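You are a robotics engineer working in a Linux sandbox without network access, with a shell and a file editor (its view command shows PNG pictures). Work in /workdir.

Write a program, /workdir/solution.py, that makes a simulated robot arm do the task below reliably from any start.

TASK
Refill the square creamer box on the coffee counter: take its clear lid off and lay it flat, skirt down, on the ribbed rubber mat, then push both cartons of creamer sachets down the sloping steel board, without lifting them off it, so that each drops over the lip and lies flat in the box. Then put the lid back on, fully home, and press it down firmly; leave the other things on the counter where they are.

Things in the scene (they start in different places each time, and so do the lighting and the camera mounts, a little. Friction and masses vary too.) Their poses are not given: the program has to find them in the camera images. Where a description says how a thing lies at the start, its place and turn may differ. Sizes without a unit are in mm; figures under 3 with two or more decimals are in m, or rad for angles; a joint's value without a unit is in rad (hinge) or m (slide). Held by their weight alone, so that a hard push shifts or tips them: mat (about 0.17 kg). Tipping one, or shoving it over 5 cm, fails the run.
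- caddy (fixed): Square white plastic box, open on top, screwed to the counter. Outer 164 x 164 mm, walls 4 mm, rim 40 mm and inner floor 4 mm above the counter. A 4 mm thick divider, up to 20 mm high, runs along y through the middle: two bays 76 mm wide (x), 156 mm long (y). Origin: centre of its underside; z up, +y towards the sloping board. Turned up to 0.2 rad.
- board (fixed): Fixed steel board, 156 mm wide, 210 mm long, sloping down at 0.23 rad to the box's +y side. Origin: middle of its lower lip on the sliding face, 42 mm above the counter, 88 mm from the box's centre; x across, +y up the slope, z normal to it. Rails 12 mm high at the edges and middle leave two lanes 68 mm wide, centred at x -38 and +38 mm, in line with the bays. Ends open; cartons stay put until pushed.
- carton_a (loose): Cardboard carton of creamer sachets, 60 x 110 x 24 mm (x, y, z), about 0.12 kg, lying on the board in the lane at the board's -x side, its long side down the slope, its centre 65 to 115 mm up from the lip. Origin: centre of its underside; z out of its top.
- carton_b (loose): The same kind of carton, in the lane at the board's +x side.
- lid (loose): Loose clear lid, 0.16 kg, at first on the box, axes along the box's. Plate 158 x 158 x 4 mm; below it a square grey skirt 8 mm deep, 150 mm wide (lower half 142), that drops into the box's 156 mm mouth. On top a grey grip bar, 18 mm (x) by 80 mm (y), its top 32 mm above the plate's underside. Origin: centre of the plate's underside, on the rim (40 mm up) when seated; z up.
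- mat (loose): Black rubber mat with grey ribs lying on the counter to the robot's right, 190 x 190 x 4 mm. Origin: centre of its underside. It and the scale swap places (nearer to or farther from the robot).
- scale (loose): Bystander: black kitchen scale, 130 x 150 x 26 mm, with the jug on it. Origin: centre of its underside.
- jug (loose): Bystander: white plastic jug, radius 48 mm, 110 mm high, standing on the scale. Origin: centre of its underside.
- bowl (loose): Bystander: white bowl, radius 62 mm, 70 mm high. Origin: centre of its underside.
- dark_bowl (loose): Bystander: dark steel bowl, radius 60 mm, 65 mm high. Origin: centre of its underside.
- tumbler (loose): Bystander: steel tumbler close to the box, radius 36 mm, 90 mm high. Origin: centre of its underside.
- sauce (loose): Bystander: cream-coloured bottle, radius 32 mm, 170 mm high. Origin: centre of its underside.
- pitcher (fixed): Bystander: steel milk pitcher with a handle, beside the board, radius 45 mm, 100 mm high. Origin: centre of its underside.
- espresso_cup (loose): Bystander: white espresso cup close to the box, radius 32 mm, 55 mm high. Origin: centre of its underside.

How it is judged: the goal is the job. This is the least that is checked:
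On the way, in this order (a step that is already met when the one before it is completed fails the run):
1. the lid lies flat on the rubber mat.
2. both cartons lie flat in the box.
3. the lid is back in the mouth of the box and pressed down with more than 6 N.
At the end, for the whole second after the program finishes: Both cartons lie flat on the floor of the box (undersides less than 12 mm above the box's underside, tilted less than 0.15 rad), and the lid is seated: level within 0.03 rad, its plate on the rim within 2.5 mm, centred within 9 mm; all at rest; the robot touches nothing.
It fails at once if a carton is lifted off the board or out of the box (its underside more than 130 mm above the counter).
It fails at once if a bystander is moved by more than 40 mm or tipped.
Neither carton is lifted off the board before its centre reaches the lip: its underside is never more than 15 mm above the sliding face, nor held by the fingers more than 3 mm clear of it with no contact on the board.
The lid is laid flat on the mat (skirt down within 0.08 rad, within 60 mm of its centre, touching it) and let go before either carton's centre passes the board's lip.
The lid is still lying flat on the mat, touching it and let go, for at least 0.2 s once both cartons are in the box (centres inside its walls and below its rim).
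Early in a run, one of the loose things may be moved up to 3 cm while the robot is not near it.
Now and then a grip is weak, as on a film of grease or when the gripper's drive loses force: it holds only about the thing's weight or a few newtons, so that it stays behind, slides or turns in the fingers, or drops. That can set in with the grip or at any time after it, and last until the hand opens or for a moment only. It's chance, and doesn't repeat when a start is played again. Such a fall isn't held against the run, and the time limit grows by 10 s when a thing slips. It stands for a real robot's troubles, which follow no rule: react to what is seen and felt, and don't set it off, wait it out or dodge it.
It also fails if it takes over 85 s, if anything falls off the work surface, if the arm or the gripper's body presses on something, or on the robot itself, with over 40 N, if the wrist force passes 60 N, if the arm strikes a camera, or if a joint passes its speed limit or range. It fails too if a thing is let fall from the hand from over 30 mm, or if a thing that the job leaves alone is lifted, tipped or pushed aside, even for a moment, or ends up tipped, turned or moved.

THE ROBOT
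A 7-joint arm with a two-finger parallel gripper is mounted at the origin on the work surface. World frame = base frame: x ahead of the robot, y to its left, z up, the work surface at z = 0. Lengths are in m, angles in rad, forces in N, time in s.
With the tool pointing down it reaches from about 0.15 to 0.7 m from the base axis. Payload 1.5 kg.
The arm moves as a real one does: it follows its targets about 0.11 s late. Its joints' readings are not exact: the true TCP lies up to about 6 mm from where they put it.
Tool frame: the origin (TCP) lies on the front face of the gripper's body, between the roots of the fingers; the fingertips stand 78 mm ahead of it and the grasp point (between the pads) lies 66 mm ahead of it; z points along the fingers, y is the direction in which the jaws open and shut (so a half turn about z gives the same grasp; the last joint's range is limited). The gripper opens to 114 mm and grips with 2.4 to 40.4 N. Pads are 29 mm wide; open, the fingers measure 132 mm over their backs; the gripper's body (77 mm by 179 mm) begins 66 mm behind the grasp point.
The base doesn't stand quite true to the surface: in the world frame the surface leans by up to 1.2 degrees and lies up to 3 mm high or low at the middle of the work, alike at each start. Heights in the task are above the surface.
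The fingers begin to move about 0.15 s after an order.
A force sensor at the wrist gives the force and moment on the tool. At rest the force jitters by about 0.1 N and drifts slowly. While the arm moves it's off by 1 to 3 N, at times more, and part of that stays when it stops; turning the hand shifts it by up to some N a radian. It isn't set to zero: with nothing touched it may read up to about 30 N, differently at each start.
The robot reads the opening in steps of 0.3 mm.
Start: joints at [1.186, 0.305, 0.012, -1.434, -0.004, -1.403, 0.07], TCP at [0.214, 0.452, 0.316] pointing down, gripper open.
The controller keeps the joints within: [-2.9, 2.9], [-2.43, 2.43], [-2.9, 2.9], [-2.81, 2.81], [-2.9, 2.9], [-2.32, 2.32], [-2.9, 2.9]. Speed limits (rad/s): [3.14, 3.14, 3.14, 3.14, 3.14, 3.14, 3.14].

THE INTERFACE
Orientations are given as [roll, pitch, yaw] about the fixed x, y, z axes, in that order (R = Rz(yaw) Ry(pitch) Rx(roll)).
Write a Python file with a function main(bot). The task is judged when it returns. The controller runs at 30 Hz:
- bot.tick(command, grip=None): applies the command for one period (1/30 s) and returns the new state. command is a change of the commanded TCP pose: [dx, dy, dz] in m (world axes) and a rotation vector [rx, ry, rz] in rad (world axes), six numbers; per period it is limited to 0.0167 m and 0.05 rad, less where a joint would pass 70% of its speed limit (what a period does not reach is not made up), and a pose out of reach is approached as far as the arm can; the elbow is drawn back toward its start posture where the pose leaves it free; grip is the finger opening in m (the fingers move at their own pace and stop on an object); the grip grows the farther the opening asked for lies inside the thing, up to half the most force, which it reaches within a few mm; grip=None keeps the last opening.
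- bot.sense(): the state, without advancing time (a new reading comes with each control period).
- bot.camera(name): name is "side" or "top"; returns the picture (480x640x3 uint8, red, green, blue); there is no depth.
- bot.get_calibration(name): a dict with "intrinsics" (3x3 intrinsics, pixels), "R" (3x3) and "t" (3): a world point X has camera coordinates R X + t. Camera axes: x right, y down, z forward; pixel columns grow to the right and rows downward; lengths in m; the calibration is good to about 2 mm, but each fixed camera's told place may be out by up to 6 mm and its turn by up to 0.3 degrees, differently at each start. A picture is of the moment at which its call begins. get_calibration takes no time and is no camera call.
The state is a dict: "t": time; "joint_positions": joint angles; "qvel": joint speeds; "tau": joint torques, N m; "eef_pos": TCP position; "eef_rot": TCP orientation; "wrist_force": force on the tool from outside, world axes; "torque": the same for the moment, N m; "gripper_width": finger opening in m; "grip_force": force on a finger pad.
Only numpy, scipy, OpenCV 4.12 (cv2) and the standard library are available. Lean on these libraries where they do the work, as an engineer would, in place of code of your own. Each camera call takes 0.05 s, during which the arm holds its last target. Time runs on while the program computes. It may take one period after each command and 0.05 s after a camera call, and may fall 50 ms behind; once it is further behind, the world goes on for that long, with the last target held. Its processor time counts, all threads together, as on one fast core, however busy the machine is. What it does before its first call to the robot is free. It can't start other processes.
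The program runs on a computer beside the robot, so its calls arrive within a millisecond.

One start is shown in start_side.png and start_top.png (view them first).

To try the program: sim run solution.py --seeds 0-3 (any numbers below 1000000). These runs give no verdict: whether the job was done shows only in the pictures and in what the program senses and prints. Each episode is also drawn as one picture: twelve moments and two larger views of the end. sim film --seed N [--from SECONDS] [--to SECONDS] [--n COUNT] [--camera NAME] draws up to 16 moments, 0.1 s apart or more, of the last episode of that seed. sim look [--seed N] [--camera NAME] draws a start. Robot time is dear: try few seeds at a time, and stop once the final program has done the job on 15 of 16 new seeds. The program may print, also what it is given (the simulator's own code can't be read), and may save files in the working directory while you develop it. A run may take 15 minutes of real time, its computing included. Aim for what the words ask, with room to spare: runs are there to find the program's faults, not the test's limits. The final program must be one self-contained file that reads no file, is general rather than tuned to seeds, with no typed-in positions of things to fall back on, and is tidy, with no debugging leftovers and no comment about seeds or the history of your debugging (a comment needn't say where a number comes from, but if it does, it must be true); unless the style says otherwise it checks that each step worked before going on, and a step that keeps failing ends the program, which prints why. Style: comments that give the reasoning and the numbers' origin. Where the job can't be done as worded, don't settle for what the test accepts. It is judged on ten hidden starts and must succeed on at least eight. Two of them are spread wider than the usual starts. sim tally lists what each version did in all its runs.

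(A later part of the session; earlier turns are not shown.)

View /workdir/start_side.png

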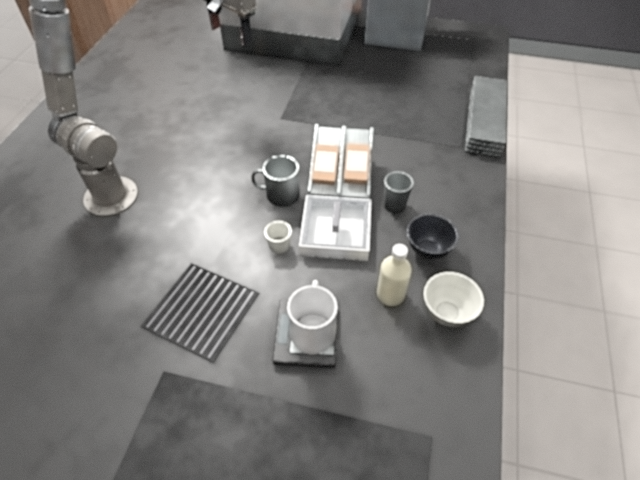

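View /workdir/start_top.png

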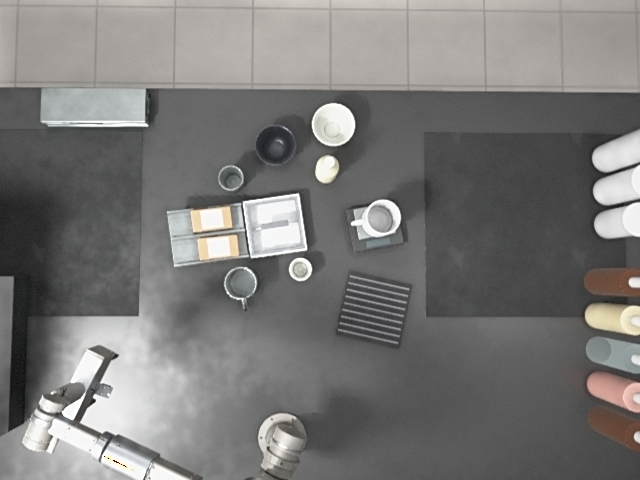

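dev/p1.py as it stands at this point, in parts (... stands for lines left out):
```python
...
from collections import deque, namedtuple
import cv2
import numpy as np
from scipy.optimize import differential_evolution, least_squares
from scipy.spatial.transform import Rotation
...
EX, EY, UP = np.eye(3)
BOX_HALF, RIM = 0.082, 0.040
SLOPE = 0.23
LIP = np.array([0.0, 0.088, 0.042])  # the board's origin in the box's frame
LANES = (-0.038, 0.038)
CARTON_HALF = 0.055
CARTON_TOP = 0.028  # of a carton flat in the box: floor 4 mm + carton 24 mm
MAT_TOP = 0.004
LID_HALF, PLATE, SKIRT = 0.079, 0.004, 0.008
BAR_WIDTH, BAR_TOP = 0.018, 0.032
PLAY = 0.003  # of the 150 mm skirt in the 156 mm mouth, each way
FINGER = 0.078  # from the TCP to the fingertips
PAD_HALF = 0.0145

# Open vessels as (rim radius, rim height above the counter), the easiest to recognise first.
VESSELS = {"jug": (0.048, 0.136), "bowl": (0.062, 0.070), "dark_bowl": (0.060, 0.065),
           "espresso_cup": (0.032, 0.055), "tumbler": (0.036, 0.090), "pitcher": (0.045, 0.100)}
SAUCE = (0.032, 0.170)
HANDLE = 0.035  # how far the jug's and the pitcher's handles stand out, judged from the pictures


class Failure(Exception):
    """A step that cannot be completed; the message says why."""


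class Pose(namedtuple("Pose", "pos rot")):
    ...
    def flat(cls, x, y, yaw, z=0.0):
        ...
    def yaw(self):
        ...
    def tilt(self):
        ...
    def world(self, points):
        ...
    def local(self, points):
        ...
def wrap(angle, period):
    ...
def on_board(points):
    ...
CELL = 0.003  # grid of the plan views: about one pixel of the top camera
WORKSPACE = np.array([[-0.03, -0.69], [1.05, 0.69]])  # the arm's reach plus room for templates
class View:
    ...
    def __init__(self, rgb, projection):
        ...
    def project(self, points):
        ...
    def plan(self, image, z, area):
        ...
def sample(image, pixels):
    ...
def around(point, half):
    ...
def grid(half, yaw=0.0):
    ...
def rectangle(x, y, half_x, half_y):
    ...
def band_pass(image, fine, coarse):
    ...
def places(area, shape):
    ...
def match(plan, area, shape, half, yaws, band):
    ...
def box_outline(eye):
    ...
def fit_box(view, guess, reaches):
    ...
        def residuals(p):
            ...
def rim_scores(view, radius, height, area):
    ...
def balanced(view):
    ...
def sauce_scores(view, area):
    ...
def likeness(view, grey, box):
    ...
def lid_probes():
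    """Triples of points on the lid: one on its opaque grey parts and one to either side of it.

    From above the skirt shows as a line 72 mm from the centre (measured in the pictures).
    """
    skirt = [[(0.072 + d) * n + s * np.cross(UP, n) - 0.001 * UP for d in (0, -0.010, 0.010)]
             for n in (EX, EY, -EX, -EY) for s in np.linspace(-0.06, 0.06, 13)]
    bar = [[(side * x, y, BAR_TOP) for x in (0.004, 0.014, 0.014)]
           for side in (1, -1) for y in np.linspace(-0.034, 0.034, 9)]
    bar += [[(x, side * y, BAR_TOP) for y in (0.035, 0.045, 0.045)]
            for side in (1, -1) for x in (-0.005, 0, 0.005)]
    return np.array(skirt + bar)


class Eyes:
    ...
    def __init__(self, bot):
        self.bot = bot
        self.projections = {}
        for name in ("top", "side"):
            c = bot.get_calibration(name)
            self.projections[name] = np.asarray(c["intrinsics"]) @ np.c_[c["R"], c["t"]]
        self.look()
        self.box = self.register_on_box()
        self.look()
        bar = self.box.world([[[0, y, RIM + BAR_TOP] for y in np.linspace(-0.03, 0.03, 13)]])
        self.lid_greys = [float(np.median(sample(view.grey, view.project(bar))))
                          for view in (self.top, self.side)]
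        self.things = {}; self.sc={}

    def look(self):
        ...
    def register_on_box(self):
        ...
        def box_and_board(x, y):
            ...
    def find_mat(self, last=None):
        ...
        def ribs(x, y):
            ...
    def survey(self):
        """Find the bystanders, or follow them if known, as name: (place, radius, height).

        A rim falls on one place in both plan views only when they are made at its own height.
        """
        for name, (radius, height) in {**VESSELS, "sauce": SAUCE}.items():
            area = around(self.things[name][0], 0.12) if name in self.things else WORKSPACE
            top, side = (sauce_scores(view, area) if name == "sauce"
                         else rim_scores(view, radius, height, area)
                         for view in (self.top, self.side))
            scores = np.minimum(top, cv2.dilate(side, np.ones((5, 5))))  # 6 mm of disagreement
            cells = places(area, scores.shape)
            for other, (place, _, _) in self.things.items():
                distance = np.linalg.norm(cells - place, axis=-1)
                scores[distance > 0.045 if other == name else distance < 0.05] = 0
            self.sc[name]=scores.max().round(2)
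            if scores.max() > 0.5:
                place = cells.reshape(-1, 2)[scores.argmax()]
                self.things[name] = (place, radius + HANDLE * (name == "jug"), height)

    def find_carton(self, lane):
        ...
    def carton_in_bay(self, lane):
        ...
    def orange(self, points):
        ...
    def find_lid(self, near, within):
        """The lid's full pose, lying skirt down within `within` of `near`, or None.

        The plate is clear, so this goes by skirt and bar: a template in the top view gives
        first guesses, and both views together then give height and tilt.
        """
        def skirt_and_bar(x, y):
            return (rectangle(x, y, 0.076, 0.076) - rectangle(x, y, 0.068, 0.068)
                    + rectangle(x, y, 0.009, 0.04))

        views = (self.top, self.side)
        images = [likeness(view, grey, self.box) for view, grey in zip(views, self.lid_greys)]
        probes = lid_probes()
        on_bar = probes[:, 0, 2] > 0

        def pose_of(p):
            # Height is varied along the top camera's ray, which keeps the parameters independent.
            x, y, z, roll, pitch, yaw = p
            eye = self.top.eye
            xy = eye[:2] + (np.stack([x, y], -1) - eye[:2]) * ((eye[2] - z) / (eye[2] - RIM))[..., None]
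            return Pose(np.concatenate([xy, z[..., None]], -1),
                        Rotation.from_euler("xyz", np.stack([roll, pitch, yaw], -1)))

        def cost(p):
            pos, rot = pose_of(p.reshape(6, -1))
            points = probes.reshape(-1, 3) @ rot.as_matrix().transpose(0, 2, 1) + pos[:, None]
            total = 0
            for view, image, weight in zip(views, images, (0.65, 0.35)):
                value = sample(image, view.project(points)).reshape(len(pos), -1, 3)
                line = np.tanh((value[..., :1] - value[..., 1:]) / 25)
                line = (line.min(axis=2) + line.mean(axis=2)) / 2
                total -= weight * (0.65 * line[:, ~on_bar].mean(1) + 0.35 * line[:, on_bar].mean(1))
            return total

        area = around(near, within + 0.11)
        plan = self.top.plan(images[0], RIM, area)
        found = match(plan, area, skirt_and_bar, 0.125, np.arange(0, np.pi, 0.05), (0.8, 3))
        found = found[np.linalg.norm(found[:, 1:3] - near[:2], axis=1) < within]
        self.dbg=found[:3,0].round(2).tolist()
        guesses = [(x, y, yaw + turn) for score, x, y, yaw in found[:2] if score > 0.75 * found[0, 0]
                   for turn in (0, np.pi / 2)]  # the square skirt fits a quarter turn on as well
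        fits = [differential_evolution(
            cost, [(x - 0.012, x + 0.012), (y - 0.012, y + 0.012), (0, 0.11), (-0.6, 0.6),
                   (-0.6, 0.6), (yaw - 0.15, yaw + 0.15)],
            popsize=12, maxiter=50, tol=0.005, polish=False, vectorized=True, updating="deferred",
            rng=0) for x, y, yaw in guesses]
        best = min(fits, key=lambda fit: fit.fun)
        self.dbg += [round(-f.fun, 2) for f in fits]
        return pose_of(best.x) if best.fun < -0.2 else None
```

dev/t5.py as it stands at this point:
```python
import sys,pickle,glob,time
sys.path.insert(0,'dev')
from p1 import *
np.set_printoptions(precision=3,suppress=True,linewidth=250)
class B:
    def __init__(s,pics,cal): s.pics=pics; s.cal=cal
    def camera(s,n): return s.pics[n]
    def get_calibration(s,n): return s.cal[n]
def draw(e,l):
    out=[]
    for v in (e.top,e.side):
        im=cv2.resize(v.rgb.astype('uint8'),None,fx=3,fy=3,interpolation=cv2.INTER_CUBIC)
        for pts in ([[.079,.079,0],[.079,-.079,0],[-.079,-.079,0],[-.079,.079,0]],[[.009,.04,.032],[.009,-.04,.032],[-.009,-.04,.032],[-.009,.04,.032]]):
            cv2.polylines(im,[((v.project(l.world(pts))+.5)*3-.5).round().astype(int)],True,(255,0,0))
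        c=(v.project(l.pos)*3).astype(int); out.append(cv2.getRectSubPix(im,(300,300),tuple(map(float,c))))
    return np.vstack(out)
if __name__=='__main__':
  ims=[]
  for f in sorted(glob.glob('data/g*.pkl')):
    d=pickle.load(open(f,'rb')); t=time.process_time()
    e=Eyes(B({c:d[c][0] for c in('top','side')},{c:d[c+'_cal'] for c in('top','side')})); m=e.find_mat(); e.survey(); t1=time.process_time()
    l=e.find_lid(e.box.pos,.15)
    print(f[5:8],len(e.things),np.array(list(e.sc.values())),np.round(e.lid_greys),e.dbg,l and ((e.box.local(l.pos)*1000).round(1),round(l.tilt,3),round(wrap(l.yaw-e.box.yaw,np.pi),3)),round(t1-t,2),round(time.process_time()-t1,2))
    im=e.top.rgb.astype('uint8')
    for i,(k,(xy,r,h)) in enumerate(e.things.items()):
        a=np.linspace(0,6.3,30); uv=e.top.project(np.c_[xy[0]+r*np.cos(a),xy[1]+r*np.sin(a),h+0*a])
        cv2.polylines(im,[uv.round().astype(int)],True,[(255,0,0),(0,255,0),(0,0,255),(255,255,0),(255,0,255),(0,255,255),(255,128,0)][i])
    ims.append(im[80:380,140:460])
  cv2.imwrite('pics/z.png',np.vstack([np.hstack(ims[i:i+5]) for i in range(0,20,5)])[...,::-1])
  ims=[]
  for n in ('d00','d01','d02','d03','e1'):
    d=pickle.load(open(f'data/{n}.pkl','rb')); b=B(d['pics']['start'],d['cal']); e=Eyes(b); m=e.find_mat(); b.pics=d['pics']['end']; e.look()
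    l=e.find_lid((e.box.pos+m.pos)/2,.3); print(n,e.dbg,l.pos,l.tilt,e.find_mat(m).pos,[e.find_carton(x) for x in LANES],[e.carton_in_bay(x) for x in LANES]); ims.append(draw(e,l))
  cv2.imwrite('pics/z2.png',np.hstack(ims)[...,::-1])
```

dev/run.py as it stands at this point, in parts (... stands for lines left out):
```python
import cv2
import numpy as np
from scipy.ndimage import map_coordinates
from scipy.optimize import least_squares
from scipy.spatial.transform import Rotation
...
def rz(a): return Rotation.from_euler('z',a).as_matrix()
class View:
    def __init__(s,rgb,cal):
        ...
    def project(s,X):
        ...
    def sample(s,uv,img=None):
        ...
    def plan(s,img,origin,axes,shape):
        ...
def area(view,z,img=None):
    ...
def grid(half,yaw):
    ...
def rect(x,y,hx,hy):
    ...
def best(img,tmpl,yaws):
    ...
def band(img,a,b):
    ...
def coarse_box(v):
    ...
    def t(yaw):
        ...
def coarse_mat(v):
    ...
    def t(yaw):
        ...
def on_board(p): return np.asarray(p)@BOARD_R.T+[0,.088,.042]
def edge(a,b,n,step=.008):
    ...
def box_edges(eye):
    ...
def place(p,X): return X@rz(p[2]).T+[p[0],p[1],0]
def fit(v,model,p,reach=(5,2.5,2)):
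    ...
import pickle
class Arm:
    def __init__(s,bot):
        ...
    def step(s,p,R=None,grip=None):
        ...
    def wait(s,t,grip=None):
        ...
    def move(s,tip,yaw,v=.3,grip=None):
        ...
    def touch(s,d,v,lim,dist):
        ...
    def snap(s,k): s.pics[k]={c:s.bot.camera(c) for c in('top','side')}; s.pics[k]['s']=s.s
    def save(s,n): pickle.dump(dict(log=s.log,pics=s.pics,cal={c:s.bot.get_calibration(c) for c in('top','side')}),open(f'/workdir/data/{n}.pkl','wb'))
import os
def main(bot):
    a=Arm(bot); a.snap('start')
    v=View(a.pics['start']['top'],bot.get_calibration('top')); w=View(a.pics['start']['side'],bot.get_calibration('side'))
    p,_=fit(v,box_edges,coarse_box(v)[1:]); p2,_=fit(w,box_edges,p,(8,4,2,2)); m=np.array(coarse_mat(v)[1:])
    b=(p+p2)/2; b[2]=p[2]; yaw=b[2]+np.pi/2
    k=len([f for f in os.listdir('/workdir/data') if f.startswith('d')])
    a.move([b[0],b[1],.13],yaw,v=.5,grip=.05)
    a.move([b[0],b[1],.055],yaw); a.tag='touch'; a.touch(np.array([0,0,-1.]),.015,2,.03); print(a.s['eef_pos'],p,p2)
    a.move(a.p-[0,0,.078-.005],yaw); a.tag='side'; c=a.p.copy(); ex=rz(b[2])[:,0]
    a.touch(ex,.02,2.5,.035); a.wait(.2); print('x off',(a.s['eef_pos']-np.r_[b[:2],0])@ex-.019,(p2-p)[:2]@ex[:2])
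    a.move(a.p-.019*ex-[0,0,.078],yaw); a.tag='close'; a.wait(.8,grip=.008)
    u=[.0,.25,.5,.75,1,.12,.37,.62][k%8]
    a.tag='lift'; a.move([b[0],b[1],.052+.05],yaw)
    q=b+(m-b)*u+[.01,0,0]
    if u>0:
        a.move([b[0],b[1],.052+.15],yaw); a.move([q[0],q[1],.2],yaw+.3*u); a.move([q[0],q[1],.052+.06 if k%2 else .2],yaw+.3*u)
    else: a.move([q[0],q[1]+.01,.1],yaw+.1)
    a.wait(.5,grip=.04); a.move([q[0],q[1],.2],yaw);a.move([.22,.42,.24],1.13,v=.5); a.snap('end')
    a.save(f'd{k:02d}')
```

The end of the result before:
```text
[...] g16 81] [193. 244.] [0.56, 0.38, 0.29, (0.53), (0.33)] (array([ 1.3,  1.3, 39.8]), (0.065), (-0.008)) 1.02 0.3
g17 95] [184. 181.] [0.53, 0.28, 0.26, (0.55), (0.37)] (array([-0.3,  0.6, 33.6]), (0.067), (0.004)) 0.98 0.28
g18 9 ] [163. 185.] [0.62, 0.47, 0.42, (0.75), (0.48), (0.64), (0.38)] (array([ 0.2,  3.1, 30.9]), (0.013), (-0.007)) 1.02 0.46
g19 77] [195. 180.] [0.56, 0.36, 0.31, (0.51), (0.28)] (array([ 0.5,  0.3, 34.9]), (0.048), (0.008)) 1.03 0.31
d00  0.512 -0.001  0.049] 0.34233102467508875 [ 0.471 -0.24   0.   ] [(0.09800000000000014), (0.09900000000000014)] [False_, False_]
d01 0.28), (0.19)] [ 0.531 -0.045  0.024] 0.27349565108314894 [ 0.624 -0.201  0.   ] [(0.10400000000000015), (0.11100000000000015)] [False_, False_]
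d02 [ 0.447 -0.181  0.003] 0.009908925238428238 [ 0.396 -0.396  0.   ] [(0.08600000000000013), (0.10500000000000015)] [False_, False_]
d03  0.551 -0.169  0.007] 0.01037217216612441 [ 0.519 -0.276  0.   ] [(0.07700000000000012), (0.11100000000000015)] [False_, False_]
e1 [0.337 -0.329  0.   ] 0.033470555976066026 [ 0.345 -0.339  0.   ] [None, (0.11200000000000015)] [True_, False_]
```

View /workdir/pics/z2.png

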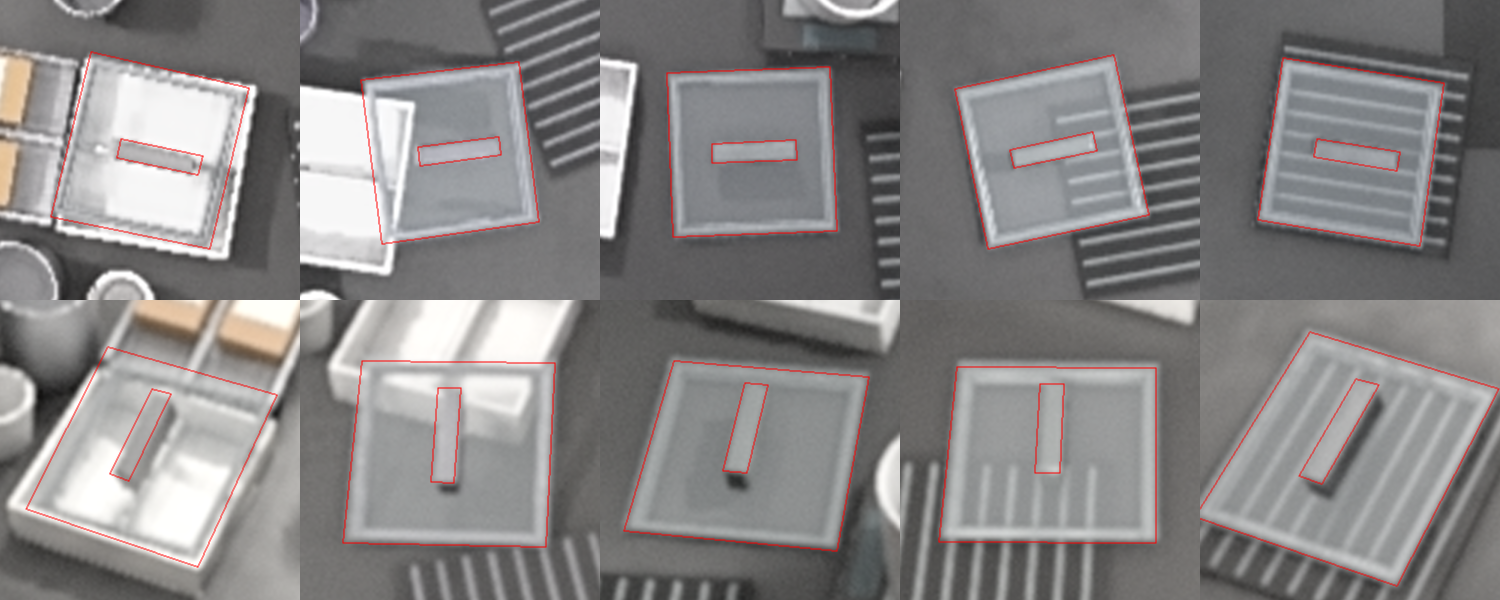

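```bash
cd /workdir; python3 - <<'E'
s=open('dev/p1.py').read()
s=s.replace("            self.sc[name]=scores.max().round(2)\n","").replace("; self.sc={}","")
s=s.replace("how far the jug's and the pitcher's handles stand out","how far the jug's handle stands out")
s=s.replace("s * np.cross(UP, n) - 0.001 * UP","s * np.cross(UP, n) - 0.003 * UP")
a=s.index('        area = around(near, within')
s=s[:a]+'''        def fit(x, y, yaw):
            # Over the box the side view shows little of the lid, but there the rim must carry it.
            on_box = abs(self.box.local([x, y, 0])[:2]).max() < 0.06
            heights, tilts = ((RIM, RIM + SKIRT), (-0.08, 0.08)) if on_box else ((0, 0.11), (-0.6, 0.6))
            bounds = [(x - 0.012, x + 0.012), (y - 0.012, y + 0.012), heights, tilts, tilts,
                      (yaw - 0.15, yaw + 0.15)]
            return differential_evolution(cost, bounds, popsize=12, maxiter=50, tol=0.005, rng=0,
                                          polish=False, vectorized=True, updating="deferred")

        area = around(near, within + 0.11)
        plan = self.top.plan(images[0], RIM, area)
        found = match(plan, area, skirt_and_bar, 0.125, np.arange(0, np.pi, 0.05), (0.8, 3))
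        found = found[np.linalg.norm(found[:, 1:3] - near[:2], axis=1) < within]
        # The square skirt fits a quarter turn on as well; only the bar tells the two apart.
        fits = [fit(x, y, yaw + turn) for score, x, y, yaw in found[:3]
                if score > 0.75 * found[0, 0] for turn in (0, np.pi / 2)]
        best = min(fits, key=lambda result: result.fun, default=None)
        return pose_of(best.x) if best is not None and best.fun < -0.3 else None


# --------------------------------------------------------------------------------------- arm

RATE = 30
# The hand's frame sits between the fingertips, with z up along the fingers and x across the jaws.
HAND_TO_TOOL = Rotation.from_euler("xyz", [np.pi, 0, np.pi / 2])
# Fitted to logged joint angles and TCP poses: shoulder height, wrist to fingertips, and
# shoulder to wrist (0.81 when stretched; 0.78 keeps the elbow clear of the singularity).
SHOULDER, WRIST, REACH = 0.202, 0.319, 0.78
TRAVEL = 0.19  # fingertip height that clears everything, the 170 mm bottle included
FEEL_SPEED = 0.018  # the arm is stiff: its lag adds about 10 N to a touch at this speed


class Bump(Failure):
    """The hand met a force that it did not expect."""


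class Slipped(Failure):
    """The fingers have closed on nothing."""


def hand_at(position, yaw, roll=0.0, pitch=0.0):
    return np.array([*position, roll, pitch, yaw])


def reachable_yaw(yaw, period, position, near, spare=0.0):
    """The equivalent of `yaw` closest to `near` that the last joint can give at `position`.

    With the hand down that joint stands at azimuth - yaw - pi/2, and ends at -2.9.
    """
    most = np.arctan2(position[1], position[0]) + 1.2 - spare
    options = most - (most - yaw) % period - np.arange(0, np.pi - 0.01, period)
    return options[abs(options - near).argmin()]


class Arm:
    """Moves the hand, given as [x, y, z, roll, pitch, yaw], and watches the force and the grip."""

    def __init__(self, bot):
        self.bot = bot
        self.state = bot.sense()
        self.sent = self.tcp
        self.hand = np.r_[self.tip, (self.sent.rot * HAND_TO_TOOL.inv()).as_euler("xyz")]
        self.wrenches = deque([np.r_[self.state["wrist_force"], self.state["torque"]]], maxlen=5)
        self.zero = self.wrenches[0]
        self.holding = False

    @property
    def tcp(self):
        return Pose(np.array(self.state["eef_pos"]), Rotation.from_euler("xyz", self.state["eef_rot"]))

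    @property
    def tip(self):
        return self.tcp.world(FINGER * UP)

    @property
    def force(self):
        return (self.wrenches[-1] - self.zero)[:3]

    def step(self, hand, grip=None):
        """Command `hand` for one period, leaning it outward where the arm would be too short."""
        rot = Rotation.from_euler("xyz", hand[3:])
        wrist = hand[:3] + WRIST * rot.apply(UP)
        radius = np.hypot(*wrist[:2])
        excess = radius - np.sqrt(REACH ** 2 - (wrist[2] - SHOULDER) ** 2)
        if excess > 0:
            rot = Rotation.from_rotvec(np.cross(wrist, UP) / radius * excess / WRIST) * rot
        target = Pose(hand[:3] + FINGER * rot.apply(UP), rot * HAND_TO_TOOL)
        turn = (target.rot * self.sent.rot.inv()).as_rotvec()
        self.state = self.bot.tick(np.r_[target.pos - self.sent.pos, turn], grip)
        self.hand, self.sent = hand, target
        self.wrenches.append(np.r_[self.state["wrist_force"], self.state["torque"]])
        if self.holding and self.state["gripper_width"] < BAR_WIDTH - 0.005:
            self.holding = False
            raise Slipped("the lid slipped out of the fingers")

    def wait(self, seconds, grip=None):
        for _ in range(round(seconds * RATE)):
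            self.step(self.hand, grip)

    def settle(self, seconds=0.35, tolerance=0.004):
        """Come to rest in free air, zero the force, and make up any motion the controller dropped."""
        self.wait(seconds)
        if (np.linalg.norm(self.tcp.pos - self.sent.pos) > tolerance
                or (self.tcp.rot * self.sent.rot.inv()).magnitude() > 0.02):
            self.sent = self.tcp
            self.wait(0.35)
        self.zero = np.mean(self.wrenches, axis=0)

    def follow(self, path, speed, grip=None, limit=25.0):
        """Run along rows of hand poses, starting and ending gently; stop at `limit` newtons."""
        # A radian counts as the way that takes as long at 1.2 rad/s (the controller allows 1.5).
        steps = np.diff(path, axis=0)
        lengths = np.maximum(np.linalg.norm(steps[:, :3], axis=1),
                             np.linalg.norm(steps[:, 3:], axis=1) * speed / 1.2)
        way = np.r_[0, np.cumsum(lengths)]
        # A cosine ramp peaks at pi/2 of its mean speed; the root holds it to 1 m/s^2.
        ticks = int(RATE * max(np.pi / 2 * way[-1] / speed, 2.2 * np.sqrt(way[-1]))) + 2
        for done in way[-1] * (1 - np.cos(np.pi * np.arange(1, ticks + 1) / ticks)) / 2:
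            self.step(np.array([np.interp(done, way, column) for column in path.T]), grip)
            if np.linalg.norm(self.force) > limit:
                force = np.linalg.norm(self.force)
                self.step(np.r_[self.tip, self.hand[3:]])
                raise Bump(f"the hand ran into something with {force:.0f} N")

    def move(self, hand, speed=0.4, **options):
        self.follow(np.array([self.hand, hand]), speed, **options)

    def shift(self, offset, **options):
        self.move(self.hand + np.r_[offset, 0, 0, 0], **options)

    def rise_to(self, z, **options):
        self.shift((z - self.hand[2]) * UP, **options)

    def travel(self, position, yaw, grip=None):
        """Take the empty hand up over everything and across to above `position`."""
        if self.hand[2] < TRAVEL - 0.001:
            self.rise_to(TRAVEL)
        self.move(hand_at([*position[:2], TRAVEL], yaw), speed=0.45, grip=grip)

    def feel(self, direction, distance, force=2.5):
        """Advance slowly until `force` resists. Returns where the fingertips were then, or None."""
        for _ in range(int(distance / FEEL_SPEED * RATE)):
            self.step(self.hand + np.r_[direction * FEEL_SPEED / RATE, 0, 0, 0])
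            if -self.force @ direction > force:
                contact = self.tip
                # The command runs ahead of the arm; taking the lead back keeps the force low.
                lead = (self.hand[:3] - contact) @ direction
                self.step(self.hand - np.r_[lead * direction, 0, 0, 0])
                return contact
        return None

    def press(self, force, seconds):
        """Hold a downward force on what is being touched; returns the mean force and moment felt."""
        for _ in range(round(seconds * RATE)):
            sink = np.clip(2e-5 * (force - self.force[2]), -3e-4, 3e-4)
            self.step(self.hand - np.r_[sink * UP, 0, 0, 0])
        return np.mean(self.wrenches, axis=0) - self.zero

    def set_fingers(self, opening):
        """Order an opening and wait until the fingers have stopped."""
        self.wait(0.25, opening)
        for _ in range(RATE):
            before = self.state["gripper_width"]
            self.wait(2 / RATE)
            if abs(self.state["gripper_width"] - before) < 0.0005:
                break


# --------------------------------------------------------------------------------------- job

ATTEMPTS = 4
STRADDLE = 0.050  # opening around the bar: 16 mm to spare on each side
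SQUEEZE = BAR_WIDTH - 0.010  # far enough inside the bar for the full grip, and shows when it is lost
GRIP_HEIGHT = 0.004  # of the fingertips above the plate
HANG = GRIP_HEIGHT + PLATE + SKIRT  # from the fingertips down to the held lid's skirt
SAG = 0.028  # the held lid can hang this much lower if it has slid or turned in the fingers
PUSHER = 0.016  # opening for pushing: two points of contact keep the carton straight in its lane
SENSOR = 0.17  # from the fingertips up to the force sensor, from the moments of test touches


def plan_carry(start, goal, box, things):
    """A low path for the held lid between two hand poses, as rows of hand poses.

    A lid that slips should have a short fall onto bare counter. So among curves that bow out
    to different sides the one is taken that needs the least height and passes least near things.
    """
    bows = np.mgrid[-0.3:0.31:0.03, -0.3:0.31:0.03].reshape(2, -1).T
    u = np.linspace(0, 1, 40)[:, None]
    paths = np.tile(start + u * (goal - start), (len(bows), 1, 1))
    paths[..., :2] += 2 * u * (1 - u) * bows[:, None]
    cos, sin = np.cos(paths[..., 5]), np.sin(paths[..., 5])

    # What the cameras have missed could be anywhere, so it has to be cleared all the way.
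    missed = [height for name, (_, height) in {**VESSELS, "sauce": SAUCE}.items() if name not in things]
    tallest = np.full(len(bows), max([RIM + 0.015] + missed))  # the board's rails end 14 mm over the rim
    crowding = np.zeros(len(bows))
    for place, radius, height in things.values():
        dx, dy = np.moveaxis(place - paths[..., :2], -1, 0)
        outside = np.maximum(abs(np.array([cos * dx + sin * dy, cos * dy - sin * dx])) - LID_HALF, 0)
        gap = np.hypot(*outside) - radius
        # 30 mm covers the cameras' error and the gripper's body; at the ends the lid lies as close as it lies.
        needed = np.clip(np.minimum(gap[:, 0], gap[:, -1]) - 0.003, 0.008, 0.03)
        tallest = np.where(gap.min(axis=1) < needed, np.maximum(tallest, height), tallest)
        crowding += np.mean(np.clip(1 - gap / 0.05, 0, 2) ** 2, axis=1)

    length = np.linalg.norm(np.diff(paths[..., :2], axis=1), axis=2).sum(axis=1)
    radii = np.linalg.norm(paths[..., :2], axis=2)
    up_board = box.local(paths[..., :3])[..., 1]
    barred = ((radii.min(axis=1) < min(0.28, radii[0, 0], radii[0, -1]) - 0.005)
              | (up_board.max(axis=1) > max(up_board[0, 0], up_board[0, -1]) + 0.005))
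    choice = np.argmin(10 * tallest + crowding + 2 * length + 100 * barred)
    path = paths[choice]
    path[:, 2] = max(tallest[choice] + SAG + HANG, start[2] + SAG)
    return path


class Job:
    def __init__(self, bot):
        self.eyes = Eyes(bot)
        self.arm = Arm(bot)
        self.box = self.eyes.box
        self.mat = self.eyes.find_mat()
        if self.mat is None:
            raise Failure("the mat is not to be seen")
        self.eyes.survey()
        self.seat = None  # fingertips on the middle of the seated lid's plate, found by touch
        self.bias = np.zeros(3)  # arm's frame minus cameras' frame, at the box
        self.mat_bias = None  # the same at the mat, once the lid has been laid there

    def run(self):
        self.measure_seat()
        lid = self.lay_lid_on_mat()
        self.fill_box()
        self.close_box(lid)
        self.arm.rise_to(TRAVEL)

    # ---- handling the lid

    def measure_seat(self):
        """Feel where the lid sits in the box; ends with the open fingers around the bar."""
        arm, across = self.arm, self.box.rot.apply(EX)
        arm.travel(self.box.pos, self.box.yaw, STRADDLE)
        arm.rise_to(RIM + BAR_TOP + 0.012)
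        arm.settle(0.6, tolerance=0)  # at the start the arm sags a few mm below its command
        arm.rise_to(RIM + PLATE + 0.014)
        arm.settle()
        plate = arm.feel(-UP, 0.028)
        if plate is None:
            raise Failure("no lid was felt on the box")
        arm.rise_to(plate[2] + 2 * GRIP_HEIGHT)
        arm.settle(0.25)
        # One finger slides the lid up to the box's wall, from where the middle is a known way back.
        # The sliding takes about 1 N. The lid's place along the bar needs no such care: it goes
        # back as it came out.
        wall = arm.feel(across, 0.04, force=3.0)
        if wall is None:
            raise Failure("the lid's bar was not felt")
        centre = wall - across * ((arm.state["gripper_width"] - BAR_WIDTH) / 2 + PLAY)
        self.bias = ((centre - self.box.pos) @ across * across + (plate[2] - RIM - PLATE) * UP)
        self.seat = self.box.pos + (RIM + PLATE) * UP + self.bias
        arm.move(hand_at(self.seat + GRIP_HEIGHT * UP, self.box.yaw), speed=0.05)

    def bias_at(self, position):
        """Arm's frame minus cameras' frame at `position`, between the places where it is known."""
        if self.mat_bias is None:
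            return self.bias
        to_box, to_mat = (np.linalg.norm((position - p.pos)[:2]) for p in (self.box, self.mat))
        return (to_mat * self.bias + to_box * self.mat_bias) / (to_box + to_mat)

    def search_lid(self, near):
        """Get the arm out of both pictures and find the lid, last known to be close to `near`."""
        self.arm.travel(self.box.world([-0.08, 0.27, 0]), self.box.yaw, STRADDLE)
        self.arm.wait(0.2)
        self.eyes.look()
        self.mat = self.eyes.find_mat(self.mat) or self.mat
        lid = self.eyes.find_lid(near, 0.17) or self.eyes.find_lid((self.box.pos + self.mat.pos) / 2, 0.35)
        if lid is None:
            raise Failure("the lid is not to be seen lying skirt down")
        return lid

    def straddle(self, lid):
        """Bring the open fingers down around the bar, by touch on the plate. False if that failed."""
        arm = self.arm
        yaw = reachable_yaw(lid.yaw, np.pi, lid.pos, arm.hand[5])
        # A tilt under 0.12 rad is within the pictures' noise, and the fingers cope with it.
        normal = lid.rot.apply(UP) if lid.tilt > 0.12 else UP
        x, y, z = Rotation.from_euler("z", -yaw).apply(normal)
        angles = yaw, -np.arcsin(y), np.arctan2(x, z)
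        plate = lid.pos + PLATE * normal + self.bias_at(lid.pos)
        arm.travel(plate, yaw, STRADDLE)
        arm.move(hand_at(plate + 0.06 * normal, *angles))
        arm.move(hand_at(plate + 0.02 * normal, *angles), speed=0.08, limit=10)
        arm.settle()
        if arm.feel(-normal, 0.045) is None:
            return False
        arm.shift(GRIP_HEIGHT * normal)
        return True

    def grip(self):
        self.arm.wait(0.2)
        self.arm.set_fingers(SQUEEZE)
        if abs(self.arm.state["gripper_width"] - BAR_WIDTH) > 0.004:
            raise Slipped("the fingers did not close on the bar")
        self.arm.holding = True

    def release(self):
        self.arm.holding = False
        self.arm.set_fingers(STRADDLE)

    def carry(self, position, yaw):
        """Take the lid from where it was gripped to above `position`, and zero the force there."""
        arm = self.arm
        goal = hand_at(position, yaw)
        things = {name: (place + self.bias[:2], radius, height)
                  for name, (place, radius, height) in self.eyes.things.items()}
        start = hand_at(arm.hand[:3], arm.hand[5])
        path = plan_carry(start, goal, self.box, things)
        self.grip()
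        arm.move(path[0], speed=0.15)
        arm.follow(path, 0.25, limit=12)
        arm.rise_to(position[2] + SAG, speed=0.15, limit=12)
        arm.settle()

    # ---- step 1

    def lay_lid_on_mat(self):
        """Returns the lid's pose as seen lying on the mat."""
        lid = None  # the first attempt starts with the fingers already around the bar
        for _ in range(ATTEMPTS):
            released = None
            try:
                if lid is None or self.straddle(lid):
                    released = self.put_on_mat()
            except Slipped as slip:
                print(f"{slip}; looking for it")
                self.release()
            lid = self.search_lid(self.arm.hand[:3])
            # The job allows 60 mm; within 40 the lid also lies well inside the mat's edges.
            if np.linalg.norm((lid.pos - self.mat.pos)[:2]) < 0.04 and lid.tilt < 0.12:
                if released is not None:
                    self.mat_bias = released - lid.pos - (GRIP_HEIGHT + PLATE) * UP
                return lid
        raise Failure("the lid would not come to lie on the mat")

    def put_on_mat(self):
        """Carry the lid to the mat and let go of it; returns where the fingertips were."""
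        arm = self.arm
        self.eyes.look()  # something may have been moved since the last look
        self.mat = self.eyes.find_mat(self.mat) or self.mat
        self.eyes.survey()
        # Square with the mat, the lid overhangs nowhere.
        yaw = reachable_yaw(self.mat.yaw, np.pi / 2, self.mat.pos, arm.hand[5], spare=0.15)
        self.carry(self.mat.pos + (MAT_TOP + HANG) * UP + self.bias, yaw)
        # 6 N is enough to turn a tilted lid flat between the pads.
        if arm.feel(-UP, SAG + 0.02, force=6.0) is None:
            raise Failure("the mat was not felt under the lid")
        released = arm.hand[:3]
        self.release()
        return released

    # ---- step 2

    def fill_box(self):
        for lane in LANES:
            for _ in range(ATTEMPTS):
                if self.push_carton(lane):
                    break
            else:
                raise Failure("a carton would not come to lie flat in the box")

    def in_box(self, point):
        """Hand pose with the fingertips at a point given in the box's frame."""
        return hand_at(self.box.world(point) + self.bias, self.box.yaw)

    def push_carton(self, lane):
        pass
'''
open('dev/p2.py','w').write(s)
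E
```

```bash
cd /workdir; python3 - <<'E'
s=open('dev/p2.py').read()
def rep(a,b):
    global s
    assert s.count(a)==1,(s.count(a),a)
    s=s.replace(a,b)
a=s.index('    def settle('); b=s.index('    def follow(')
s=s[:a]+'''    def settle(self, seconds=0.3):
        """Come to rest in free air and zero the force, making up any motion the controller dropped."""
        self.wait(seconds)
        if (np.linalg.norm(self.tcp.pos - self.sent.pos) > 0.006
                or (self.tcp.rot * self.sent.rot.inv()).magnitude() > 0.025):
            self.resync()
            self.wait(0.4)
        self.zero = np.mean(self.wrenches, axis=0)

    def resync(self):
        """Commands are increments, so their sum is only known by letting the arm creep onto it."""
        self.wait(0.6)
        self.sent = self.tcp

'''+s[b:]
rep('''speed=0.45, grip=grip)
''','''speed=0.45, grip=grip)
        self.settle()
''')
rep('''        arm.rise_to(RIM + BAR_TOP + 0.012)
        arm.settle(0.6, tolerance=0)  # at the start the arm sags a few mm below its command
''','''        arm.resync()  # the starting pose that was read lay a few mm off the commanded one
''')
rep('''        self.eyes.survey()
        self.seat''','''        self.eyes.survey()
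        self.lookout = self.arm.tip  # at the start the arm hides nothing from either camera
        self.seat''')
a=s.index('    def search_lid('); b=s.index('    def straddle(')
s=s[:a]+'''    def stand_back_and_look(self):
        self.arm.travel(self.lookout, self.box.yaw, STRADDLE)
        self.eyes.look()

    def search_lid(self):
        """Find the lid, which was last in the hand, with the arm out of both pictures."""
        near = self.arm.tip
        self.stand_back_and_look()
        self.mat = self.eyes.find_mat(self.mat) or self.mat
        lid = (self.eyes.find_lid(near, 0.17)
               or self.eyes.find_lid((self.box.pos + self.mat.pos) / 2, 0.35))
        if lid is None:
            raise Failure("the lid is not to be seen lying skirt down")
        return lid

'''+s[b:]
rep('by touch on the plate. False if that failed."""','to gripping height.\n\n        Returns where they touched the plate, or None if they found nothing.\n        """')
rep('''        arm.move(hand_at(plate + 0.02 * normal, *angles), speed=0.08, limit=10)
        arm.settle()
        if arm.feel(-normal, 0.045) is None:
            return False
        arm.shift(GRIP_HEIGHT * normal)
        return True
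''','''        arm.move(hand_at(plate + 0.02 * normal, *angles), speed=0.1)
        arm.settle()
        contact = arm.feel(-normal, 0.045)
        arm.shift(GRIP_HEIGHT * normal)
        return contact
''')
rep("((0, 0.11), (-0.6, 0.6))","((SKIRT, 0.11), (-0.6, 0.6))")
s=s.replace("limit=12)","limit=15)")
a=s.index('    # ---- step 1')
s=s[:a]+'''    # ---- step 1: the lid onto the mat

    def lay_lid_on_mat(self):
        """Returns the lid's pose as seen lying on the mat."""
        lid = None  # the first attempt starts with the fingers already around the bar
        for _ in range(ATTEMPTS):
            released = None
            try:
                if lid is None or self.straddle(lid) is not None:
                    released = self.put_on_mat()
            except Slipped as slip:
                print(slip)
                self.release()
            lid = self.search_lid()
            if np.linalg.norm((lid.pos - self.mat.pos)[:2]) < 0.04 and lid.tilt < 0.12:
                if released is not None:
                    self.mat_bias = np.r_[(released - lid.pos)[:2], self.bias[2]]
                return Pose.flat(*lid.pos[:2], lid.yaw, MAT_TOP + SKIRT)
        raise Failure("the lid would not come to lie on the mat")

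    def put_on_mat(self):
        """Carry the lid to the mat and let go of it; returns where the fingertips were."""
        arm = self.arm
        self.eyes.look()  # something may have been moved since the last look
        self.mat = self.eyes.find_mat(self.mat) or self.mat
        self.eyes.survey()
        # The gripper's body is nearly as long as the mat and comes down lower than jug and bottle,
        # so if one of them is close the lid goes a little to the far side. The mat has 16 mm to spare.
        spot = self.mat.pos + (MAT_TOP + HANG) * UP + self.bias
        for place, radius, height in self.eyes.things.values():
            away = self.mat.pos[:2] - place
            if height > FINGER and np.linalg.norm(away) < radius + 0.13:
                spot[:2] += 0.012 * away / np.linalg.norm(away)
        # Square with the mat, the lid overhangs nowhere.
        self.carry(spot, reachable_yaw(self.mat.yaw, np.pi / 2, spot, arm.hand[5], spare=0.15))
        if arm.feel(-UP, SAG + 0.02, force=SET_DOWN) is None:
            raise Failure("the mat was not felt under the lid")
        released = arm.hand[:3]
        self.release()
        return released

    # ---- step 2: the cartons into the box

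    def fill_box(self):
        """Push both cartons in. The latest pictures must show the board."""
        for lane in LANES:
            for _ in range(ATTEMPTS):
                place = self.eyes.find_carton(lane)
                if place is None and not self.eyes.carton_in_bay(lane):
                    raise Failure("a carton is neither in its lane nor in its bay")
                try:
                    # One that has left its lane may still lean on the rim: sweep from the lip.
                    if self.push_carton(lane, place or 0.0) and self.flatten_carton(lane):
                        break
                except Bump as bump:
                    print(bump)
                    self.arm.shift(self.box.rot.apply([0, 0.008, 0.004]), limit=40)
                print("a carton is not flat in the box yet")
                self.stand_back_and_look()
            else:
                raise Failure("a carton would not come to lie flat in the box")

    def in_box(self, point):
        """Hand pose with the fingertips at a point given in the box's frame."""
        return hand_at(self.box.world(point) + self.bias, self.box.yaw)

    def push_carton(self, lane, place):
        """Push the carton at `place` up the board over the lip. False if the fingers landed on it."""
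        arm = self.arm
        # 35 mm behind its end: half a pad, the slant of the end face, and the cameras' error.
        start = self.in_box(on_board([lane, place + CARTON_HALF + 0.035, 0]))
        start[2] += PAD_HALF * np.tan(SLOPE)  # the pads' uphill edge meets the board first
        arm.travel(start[:3], self.box.yaw, PUSHER)
        arm.rise_to(start[2] + 0.028)
        arm.settle()
        contact = arm.feel(-UP, 0.036)
        if contact is not None:  # past the board's upper end there is nothing to touch
            if contact[2] > start[2] + 0.011:
                return False
            start[2] = contact[2]
        start[2] += 0.006
        arm.move(start)
        # One straight stroke, 6 mm clear of board and rim, meets the 24 mm end face low down. The
        # carton tips in, slides along the floor and drops off the rim under the passing fingers.
        # Sliding it takes about 1 N, so 12 N is a jam.
        arm.move(self.in_box([lane, 0.028, RIM + 0.006]), speed=0.11, limit=12)
        return True

    def flatten_carton(self, lane):
        """Feel the top of the carton under the fingers; True if it is where a flat one's would be."""
        arm = self.arm
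        # 3.5 mm high there is a tilt of 0.05 rad.
        flat = self.in_box([lane, 0, CARTON_TOP])[2]
        arm.settle()
        contact = arm.feel(-UP, arm.hand[2] - flat + 0.005)
        if contact is None:
            return False
        if contact[2] > flat + 0.0035:
            # Wedged against the wall or riding on the divider: bear on it and draw it off both.
            arm.press(6, 0.4)
            arm.shift(self.box.rot.apply([np.sign(lane) * 0.006, -0.012, 0]), speed=0.03)
            arm.shift(0.003 * UP)
            contact = arm.feel(-UP, arm.hand[2] - flat + 0.005)
        return contact is not None and contact[2] < flat + 0.0035

    # ---- step 3: the lid back on

    def close_box(self, lid):
        self.arm.rise_to(TRAVEL)
        self.eyes.look()
        # Gripped just where it was let go, the lid sits in the hand as before; so a new sighting
        # is used only if it differs by more than the pictures' noise.
        seen = self.eyes.find_lid(lid.pos, 0.06)
        if seen and np.linalg.norm((seen.pos - lid.pos)[:2]) > 0.004:
            lid = Pose.flat(*seen.pos[:2], seen.yaw, lid.pos[2])
        for _ in range(ATTEMPTS):
            try:
                plate = self.straddle(lid)
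                if plate is not None:
                    if not self.is_seated(plate):
                        self.put_in_box()
                    if self.press_home():
                        return
                print("the lid is not home yet")
            except Slipped as slip:
                print(slip)
                self.release()
            lid = self.search_lid()
        raise Failure("the lid would not go home in the box")

    def is_seated(self, plate):
        """Judged by a touch on the plate: with one side up on the skirt's step it is 2 mm higher."""
        return abs(plate[2] - self.seat[2]) < 0.0012 and np.linalg.norm(plate - self.seat) < 0.015

    def put_in_box(self):
        """Carry the lid to the box, lower it into the mouth and let go."""
        arm = self.arm
        home = self.seat + GRIP_HEIGHT * UP
        self.carry(home + SKIRT * UP, self.box.yaw)
        tries = []
        while len(tries) < ATTEMPTS:
            if arm.feel(-UP, arm.hand[2] - home[2] + 0.008, force=SET_DOWN) is None:
                raise Failure("the box was not felt under the lid")
            wrench = arm.press(SET_DOWN + 2, 0.25)
            height = arm.tip[2] - home[2]
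            tries.append((height, arm.hand))
            # More than the skirt's depth can only mean that the lid has slid down in the fingers.
            if not 0.0015 < height < SKIRT + 0.002:
                break
            # The moment tells which side rests on the rim. Step away from it by less than the whole
            # play; along the bar first, since across it the fingers have centred the lid.
            force, moment = wrench[:3], wrench[3:]
            support = (np.cross(UP, moment) - SENSOR * force) / force[2]
            x, y, _ = self.box.rot.inv().apply(support)
            away = -np.sign(y) * EY if abs(y) > 0.4 * abs(x) else -np.sign(x) * EX
            arm.rise_to(home[2] + SKIRT + 0.006)
            arm.shift(1.5 * PLAY * self.box.rot.apply(away))
            arm.settle()
        else:
            _, deepest = min(tries, key=lambda entry: entry[0])
            arm.move(np.r_[deepest[:2], arm.hand[2:]])
            arm.settle()
            arm.feel(-UP, 0.02, force=SET_DOWN)
        self.release()

    def press_home(self):
        """Press on the plate with the open fingers; True if that was firm and the lid is seated."""
        arm = self.arm
        arm.settle(0.2)
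        if arm.feel(-UP, 0.035) is None:
            return False
        force = arm.press(PRESS, 0.9)[2]
        plate = arm.tip
        arm.shift(GRIP_HEIGHT * UP, limit=40)
        return force > 0.6 * PRESS and self.is_seated(plate)


def main(bot):
    try:
        Job(bot).run()
    except Failure as failure:
        print(f"Stopped: {failure}.")
    else:
        print("Done: both cartons are in the box and the lid is pressed home.")
'''
rep('''SENSOR = 0.17''','''SET_DOWN = 6.0  # enough to turn a tilted lid flat between the pads
PRESS = 15.0  # well over the 6 N asked for, well under the 40 N allowed
SENSOR = 0.17''')
open('solution.py','w').write(s)
E
cat > dev/harness.py <<'E'

# ======== dev harness
import pickle, os, functools
_main = main
FAULT = None
class _Proxy:
    def __init__(s, bot): s.bot=bot; s.log=[]; s.pics=[]; s.tag=''; s.job=None; s.over=None; s.held=0; s.ngrip=0
    def sense(s): return s.bot.sense()
    def get_calibration(s,n): return s.bot.get_calibration(n)
    def camera(s,n):
        im=s.bot.camera(n); s.pics.append((s.bot.sense()['t'],n,im)); return im
    def tick(s,c,grip=None):
        if s.job is not None and FAULT: grip=FAULT(s,grip)
        st=s.bot.tick(c,grip); s.log.append(dict(st,tag=s.tag,cmd=s.job.arm.sent.pos if s.job else st['eef_pos'],holding=bool(s.job and s.job.arm.holding))); return st
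def _fmt(v):
    if isinstance(v,Pose): return f'{(v.pos*1000).round(1)} yaw {v.yaw:.3f} tilt {v.tilt:.3f}'
    if isinstance(v,np.ndarray): return str((v*1000).round(1))
    return str(v)
def main(bot):
    p=_Proxy(bot); np.set_printoptions(suppress=True,linewidth=200); out=[]
    def trace(cls,name):
        f=getattr(cls,name); f=getattr(f,'orig',f)
        def g(self,*a,**k):
            if cls is Job: p.job=self; p.tag=name
            r=f(self,*a,**k); x=''
            if name=='press': r2=f'F {r.round(2)} z {self.tip[2]*1000:.1f}'
            else: r2=_fmt(r)
            if name=='measure_seat': x=f'box {_fmt(self.box)} bias {_fmt(self.bias)} things {len(self.eyes.things)}'
            if name=='lay_lid_on_mat': x=f'mat {_fmt(self.mat)} matbias {_fmt(self.mat_bias)}'
            if name=='carry': x=f'zmax {max(l["eef_pos"][2] for l in p.log[-60:])-.078:.3f}'
            out.append(f'{bot.sense()["t"]:5.1f} {name}: {r2} {x}'); return r
        g.orig=f; setattr(cls,name,g)
    for n in ('measure_seat','search_lid','straddle','carry','lay_lid_on_mat','push_carton','flatten_carton','put_in_box','press_home'): trace(Job,n)
    for n in ('feel','press','resync'): trace(Arm,n)
    trace(Eyes,'find_carton')
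    try: _main(p)
    finally:
        k=len([f for f in os.listdir('/workdir/data') if f.startswith('r')])
        h=[l for l in p.log if l['holding']]
        print(f'r{k:03d}', 'min grip', round(min([l['grip_force'] for l in h] or [0]),1), 'q7', round(min(l['joint_positions'][6] for l in p.log),2))
        open(f'/workdir/logs/r{k:03d}.txt','w').write('\n'.join(out)+'\n')
        pickle.dump(dict(log=p.log,pics=p.pics,cal={c:bot.get_calibration(c) for c in('top','side')}),open(f'/workdir/data/r{k:03d}.pkl','wb'))
E
mkdir -p logs; cat > dev/go.sh <<'E'
#!/bin/bash
# go.sh seeds [fault file]
cd /workdir; cat solution.py dev/harness.py $2 > dev/run.py
for s in $1; do sim run dev/run.py --seeds $s | grep -v '^1 run'; [ -z "$Q" ] && cat logs/$(ls logs | tail -1); done; true
E
chmod +x dev/go.sh; dev/go.sh "0 17"
```

```text
seed 0: ran (72.36 s, 2.26 s of it while the program computed)
  peaks (forces smoothed over 0.04 s; joint_speed as a share of its limit): {'wrist_N': 27.31, 'joint_speed': 0.46}
  printed:
    the lid is not home yet
    Done: both cartons are in the box and the lid is pressed home.
    r000 min grip 20.2 q7 -2.19
seed 0 drawn, picture: /workdir/pics/film_26_0.png
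  3.9 resync: None 
  6.0 feel: [443.1  77.   44.2] 
  8.1 feel: [466.9  74.6  52.4] 
  8.8 measure_seat: None box [444.5  77.5   0. ] yaw -0.087 tilt 0.000 bias [ 3.6 -0.3  0.2] things 7
 14.0 carry: None zmax 0.101
 16.1 feel: [ 347.2 -338.    13.4] 
 21.3 search_lid: [ 346.9 -339.9    8.2] yaw 2.955 tilt 0.014 
 21.3 lay_lid_on_mat: [ 346.9 -339.9   12. ] yaw 2.955 tilt 0.000 mat [ 363. -345.    0.] yaw 3.000 tilt 0.000 matbias [1.7 3.6 0.2]
 21.3 find_carton: 0.08900000000000013 
 25.3 feel: [431.6 341.3  88. ] 
 29.0 push_carton: True 
 30.5 feel: [411.3 107.5  28.3] 
 30.5 flatten_carton: True 
 30.5 find_carton: 0.11200000000000015 
 35.6 feel: [509.2 357.   92.4] 
 39.6 push_carton: True 
 41.1 feel: [486.9 101.3  28.5] 
 41.1 flatten_carton: True 
 47.5 feel: [ 347.2 -337.    13.6] 
 47.7 straddle: [ 347.2 -337.    13.6] 
 52.9 carry: None zmax 0.100
 55.0 feel: [446.9  77.1  50.4] 
 55.3 press: F [-0.65  1.4   9.7  -0.04  0.01  0.  ] z 50.4 
 57.1 feel: [447.4  80.7  48.4] 
 57.4 press: F [-0.56 -0.33 10.51  0.24 -0.   -0.01] z 48.4 
 58.0 put_in_box: None 
 58.8 feel: [449.   81.6  44.3] 
 59.7 press: F [0.8  0.6  8.32 0.18 0.13 0.  ] z 44.3 
 59.9 press_home: False 
 63.2 search_lid: [443.2  77.6  40. ] yaw 3.053 tilt 0.026 
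 68.1 feel: [445.3  76.8  44.2] 
 68.3 straddle: [445.3  76.8  44.2] 
 69.0 feel: [448.4  77.6  44.4] 
 69.9 press: F [ 1.52  0.7  11.27  0.23  0.06 -0.01] z 44.2 
 70.1 press_home: True 
seed 17: ran (74.43 s, 1.93 s of it while the program computed)
  peaks (forces smoothed over 0.04 s; joint_speed as a share of its limit): {'wrist_N': 11.03, 'joint_speed': 0.44}
  printed:
    the lid is not home yet
    Done: both cartons are in the box and the lid is pressed home.
    r001 min grip 20.1 q7 -1.86
seed 17 drawn, picture: /workdir/pics/film_27_17.png
  4.0 resync: None 
  6.1 feel: [526.4  23.7  44.2] 
  8.5 feel: [554.6  21.9  52.9] 
  9.1 measure_seat: None box [527.3  23.9   0. ] yaw -0.056 tilt 0.000 bias [ 8.3 -0.5  0.2] things 7
 15.8 carry: None zmax 0.181
 17.7 feel: [ 584.5 -361.1   19.3] 
 23.2 search_lid: [ 574.7 -360.     8. ] yaw 2.941 tilt 0.043 
 23.2 lay_lid_on_mat: [ 574.7 -360.    12. ] yaw 2.941 tilt 0.000 mat [ 567. -351.    0.] yaw 2.940 tilt 0.000 matbias [10.7 -0.9  0.2]
 23.2 find_carton: 0.11400000000000016 
 27.5 feel: [512.9 311.6  92.2] 
 31.6 push_carton: True 
 33.1 feel: [498.3  53.3  28.3] 
 33.1 flatten_carton: True 
 33.1 find_carton: 0.09500000000000014 
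 38.0 feel: [587.8 288.8  90.1] 
 41.8 push_carton: True 
 43.3 feel: [574.2  49.   28.6] 
 43.3 flatten_carton: True 
 49.5 feel: [ 584.4 -361.1   14.4] 
 49.7 straddle: [ 584.4 -361.1   14.4] 
 56.1 carry: None zmax 0.181
 58.3 feel: [534.7  23.2  48.8] 
 58.6 press: F [ 0.27  0.44  6.32  0.08  0.03 -0.  ] z 48.8 
 59.3 put_in_box: None 
 60.0 feel: [536.7  23.4  44.4] 
 60.9 press: F [ 0.07 -0.08  6.92  0.15  0.08 -0.02] z 44.3 
 61.1 press_home: False 
 64.7 search_lid: [525.3  24.3  44. ] yaw 3.088 tilt 0.075 
 70.1 feel: [532.6  23.7  44.3] 
 70.3 straddle: [532.6  23.7  44.3] 
 71.1 feel: [534.9  23.9  44.4] 
 72.0 press: F [ 0.81  0.68  9.72  0.2   0.15 -0.03] z 44.2 
 72.2 press_home: True
```

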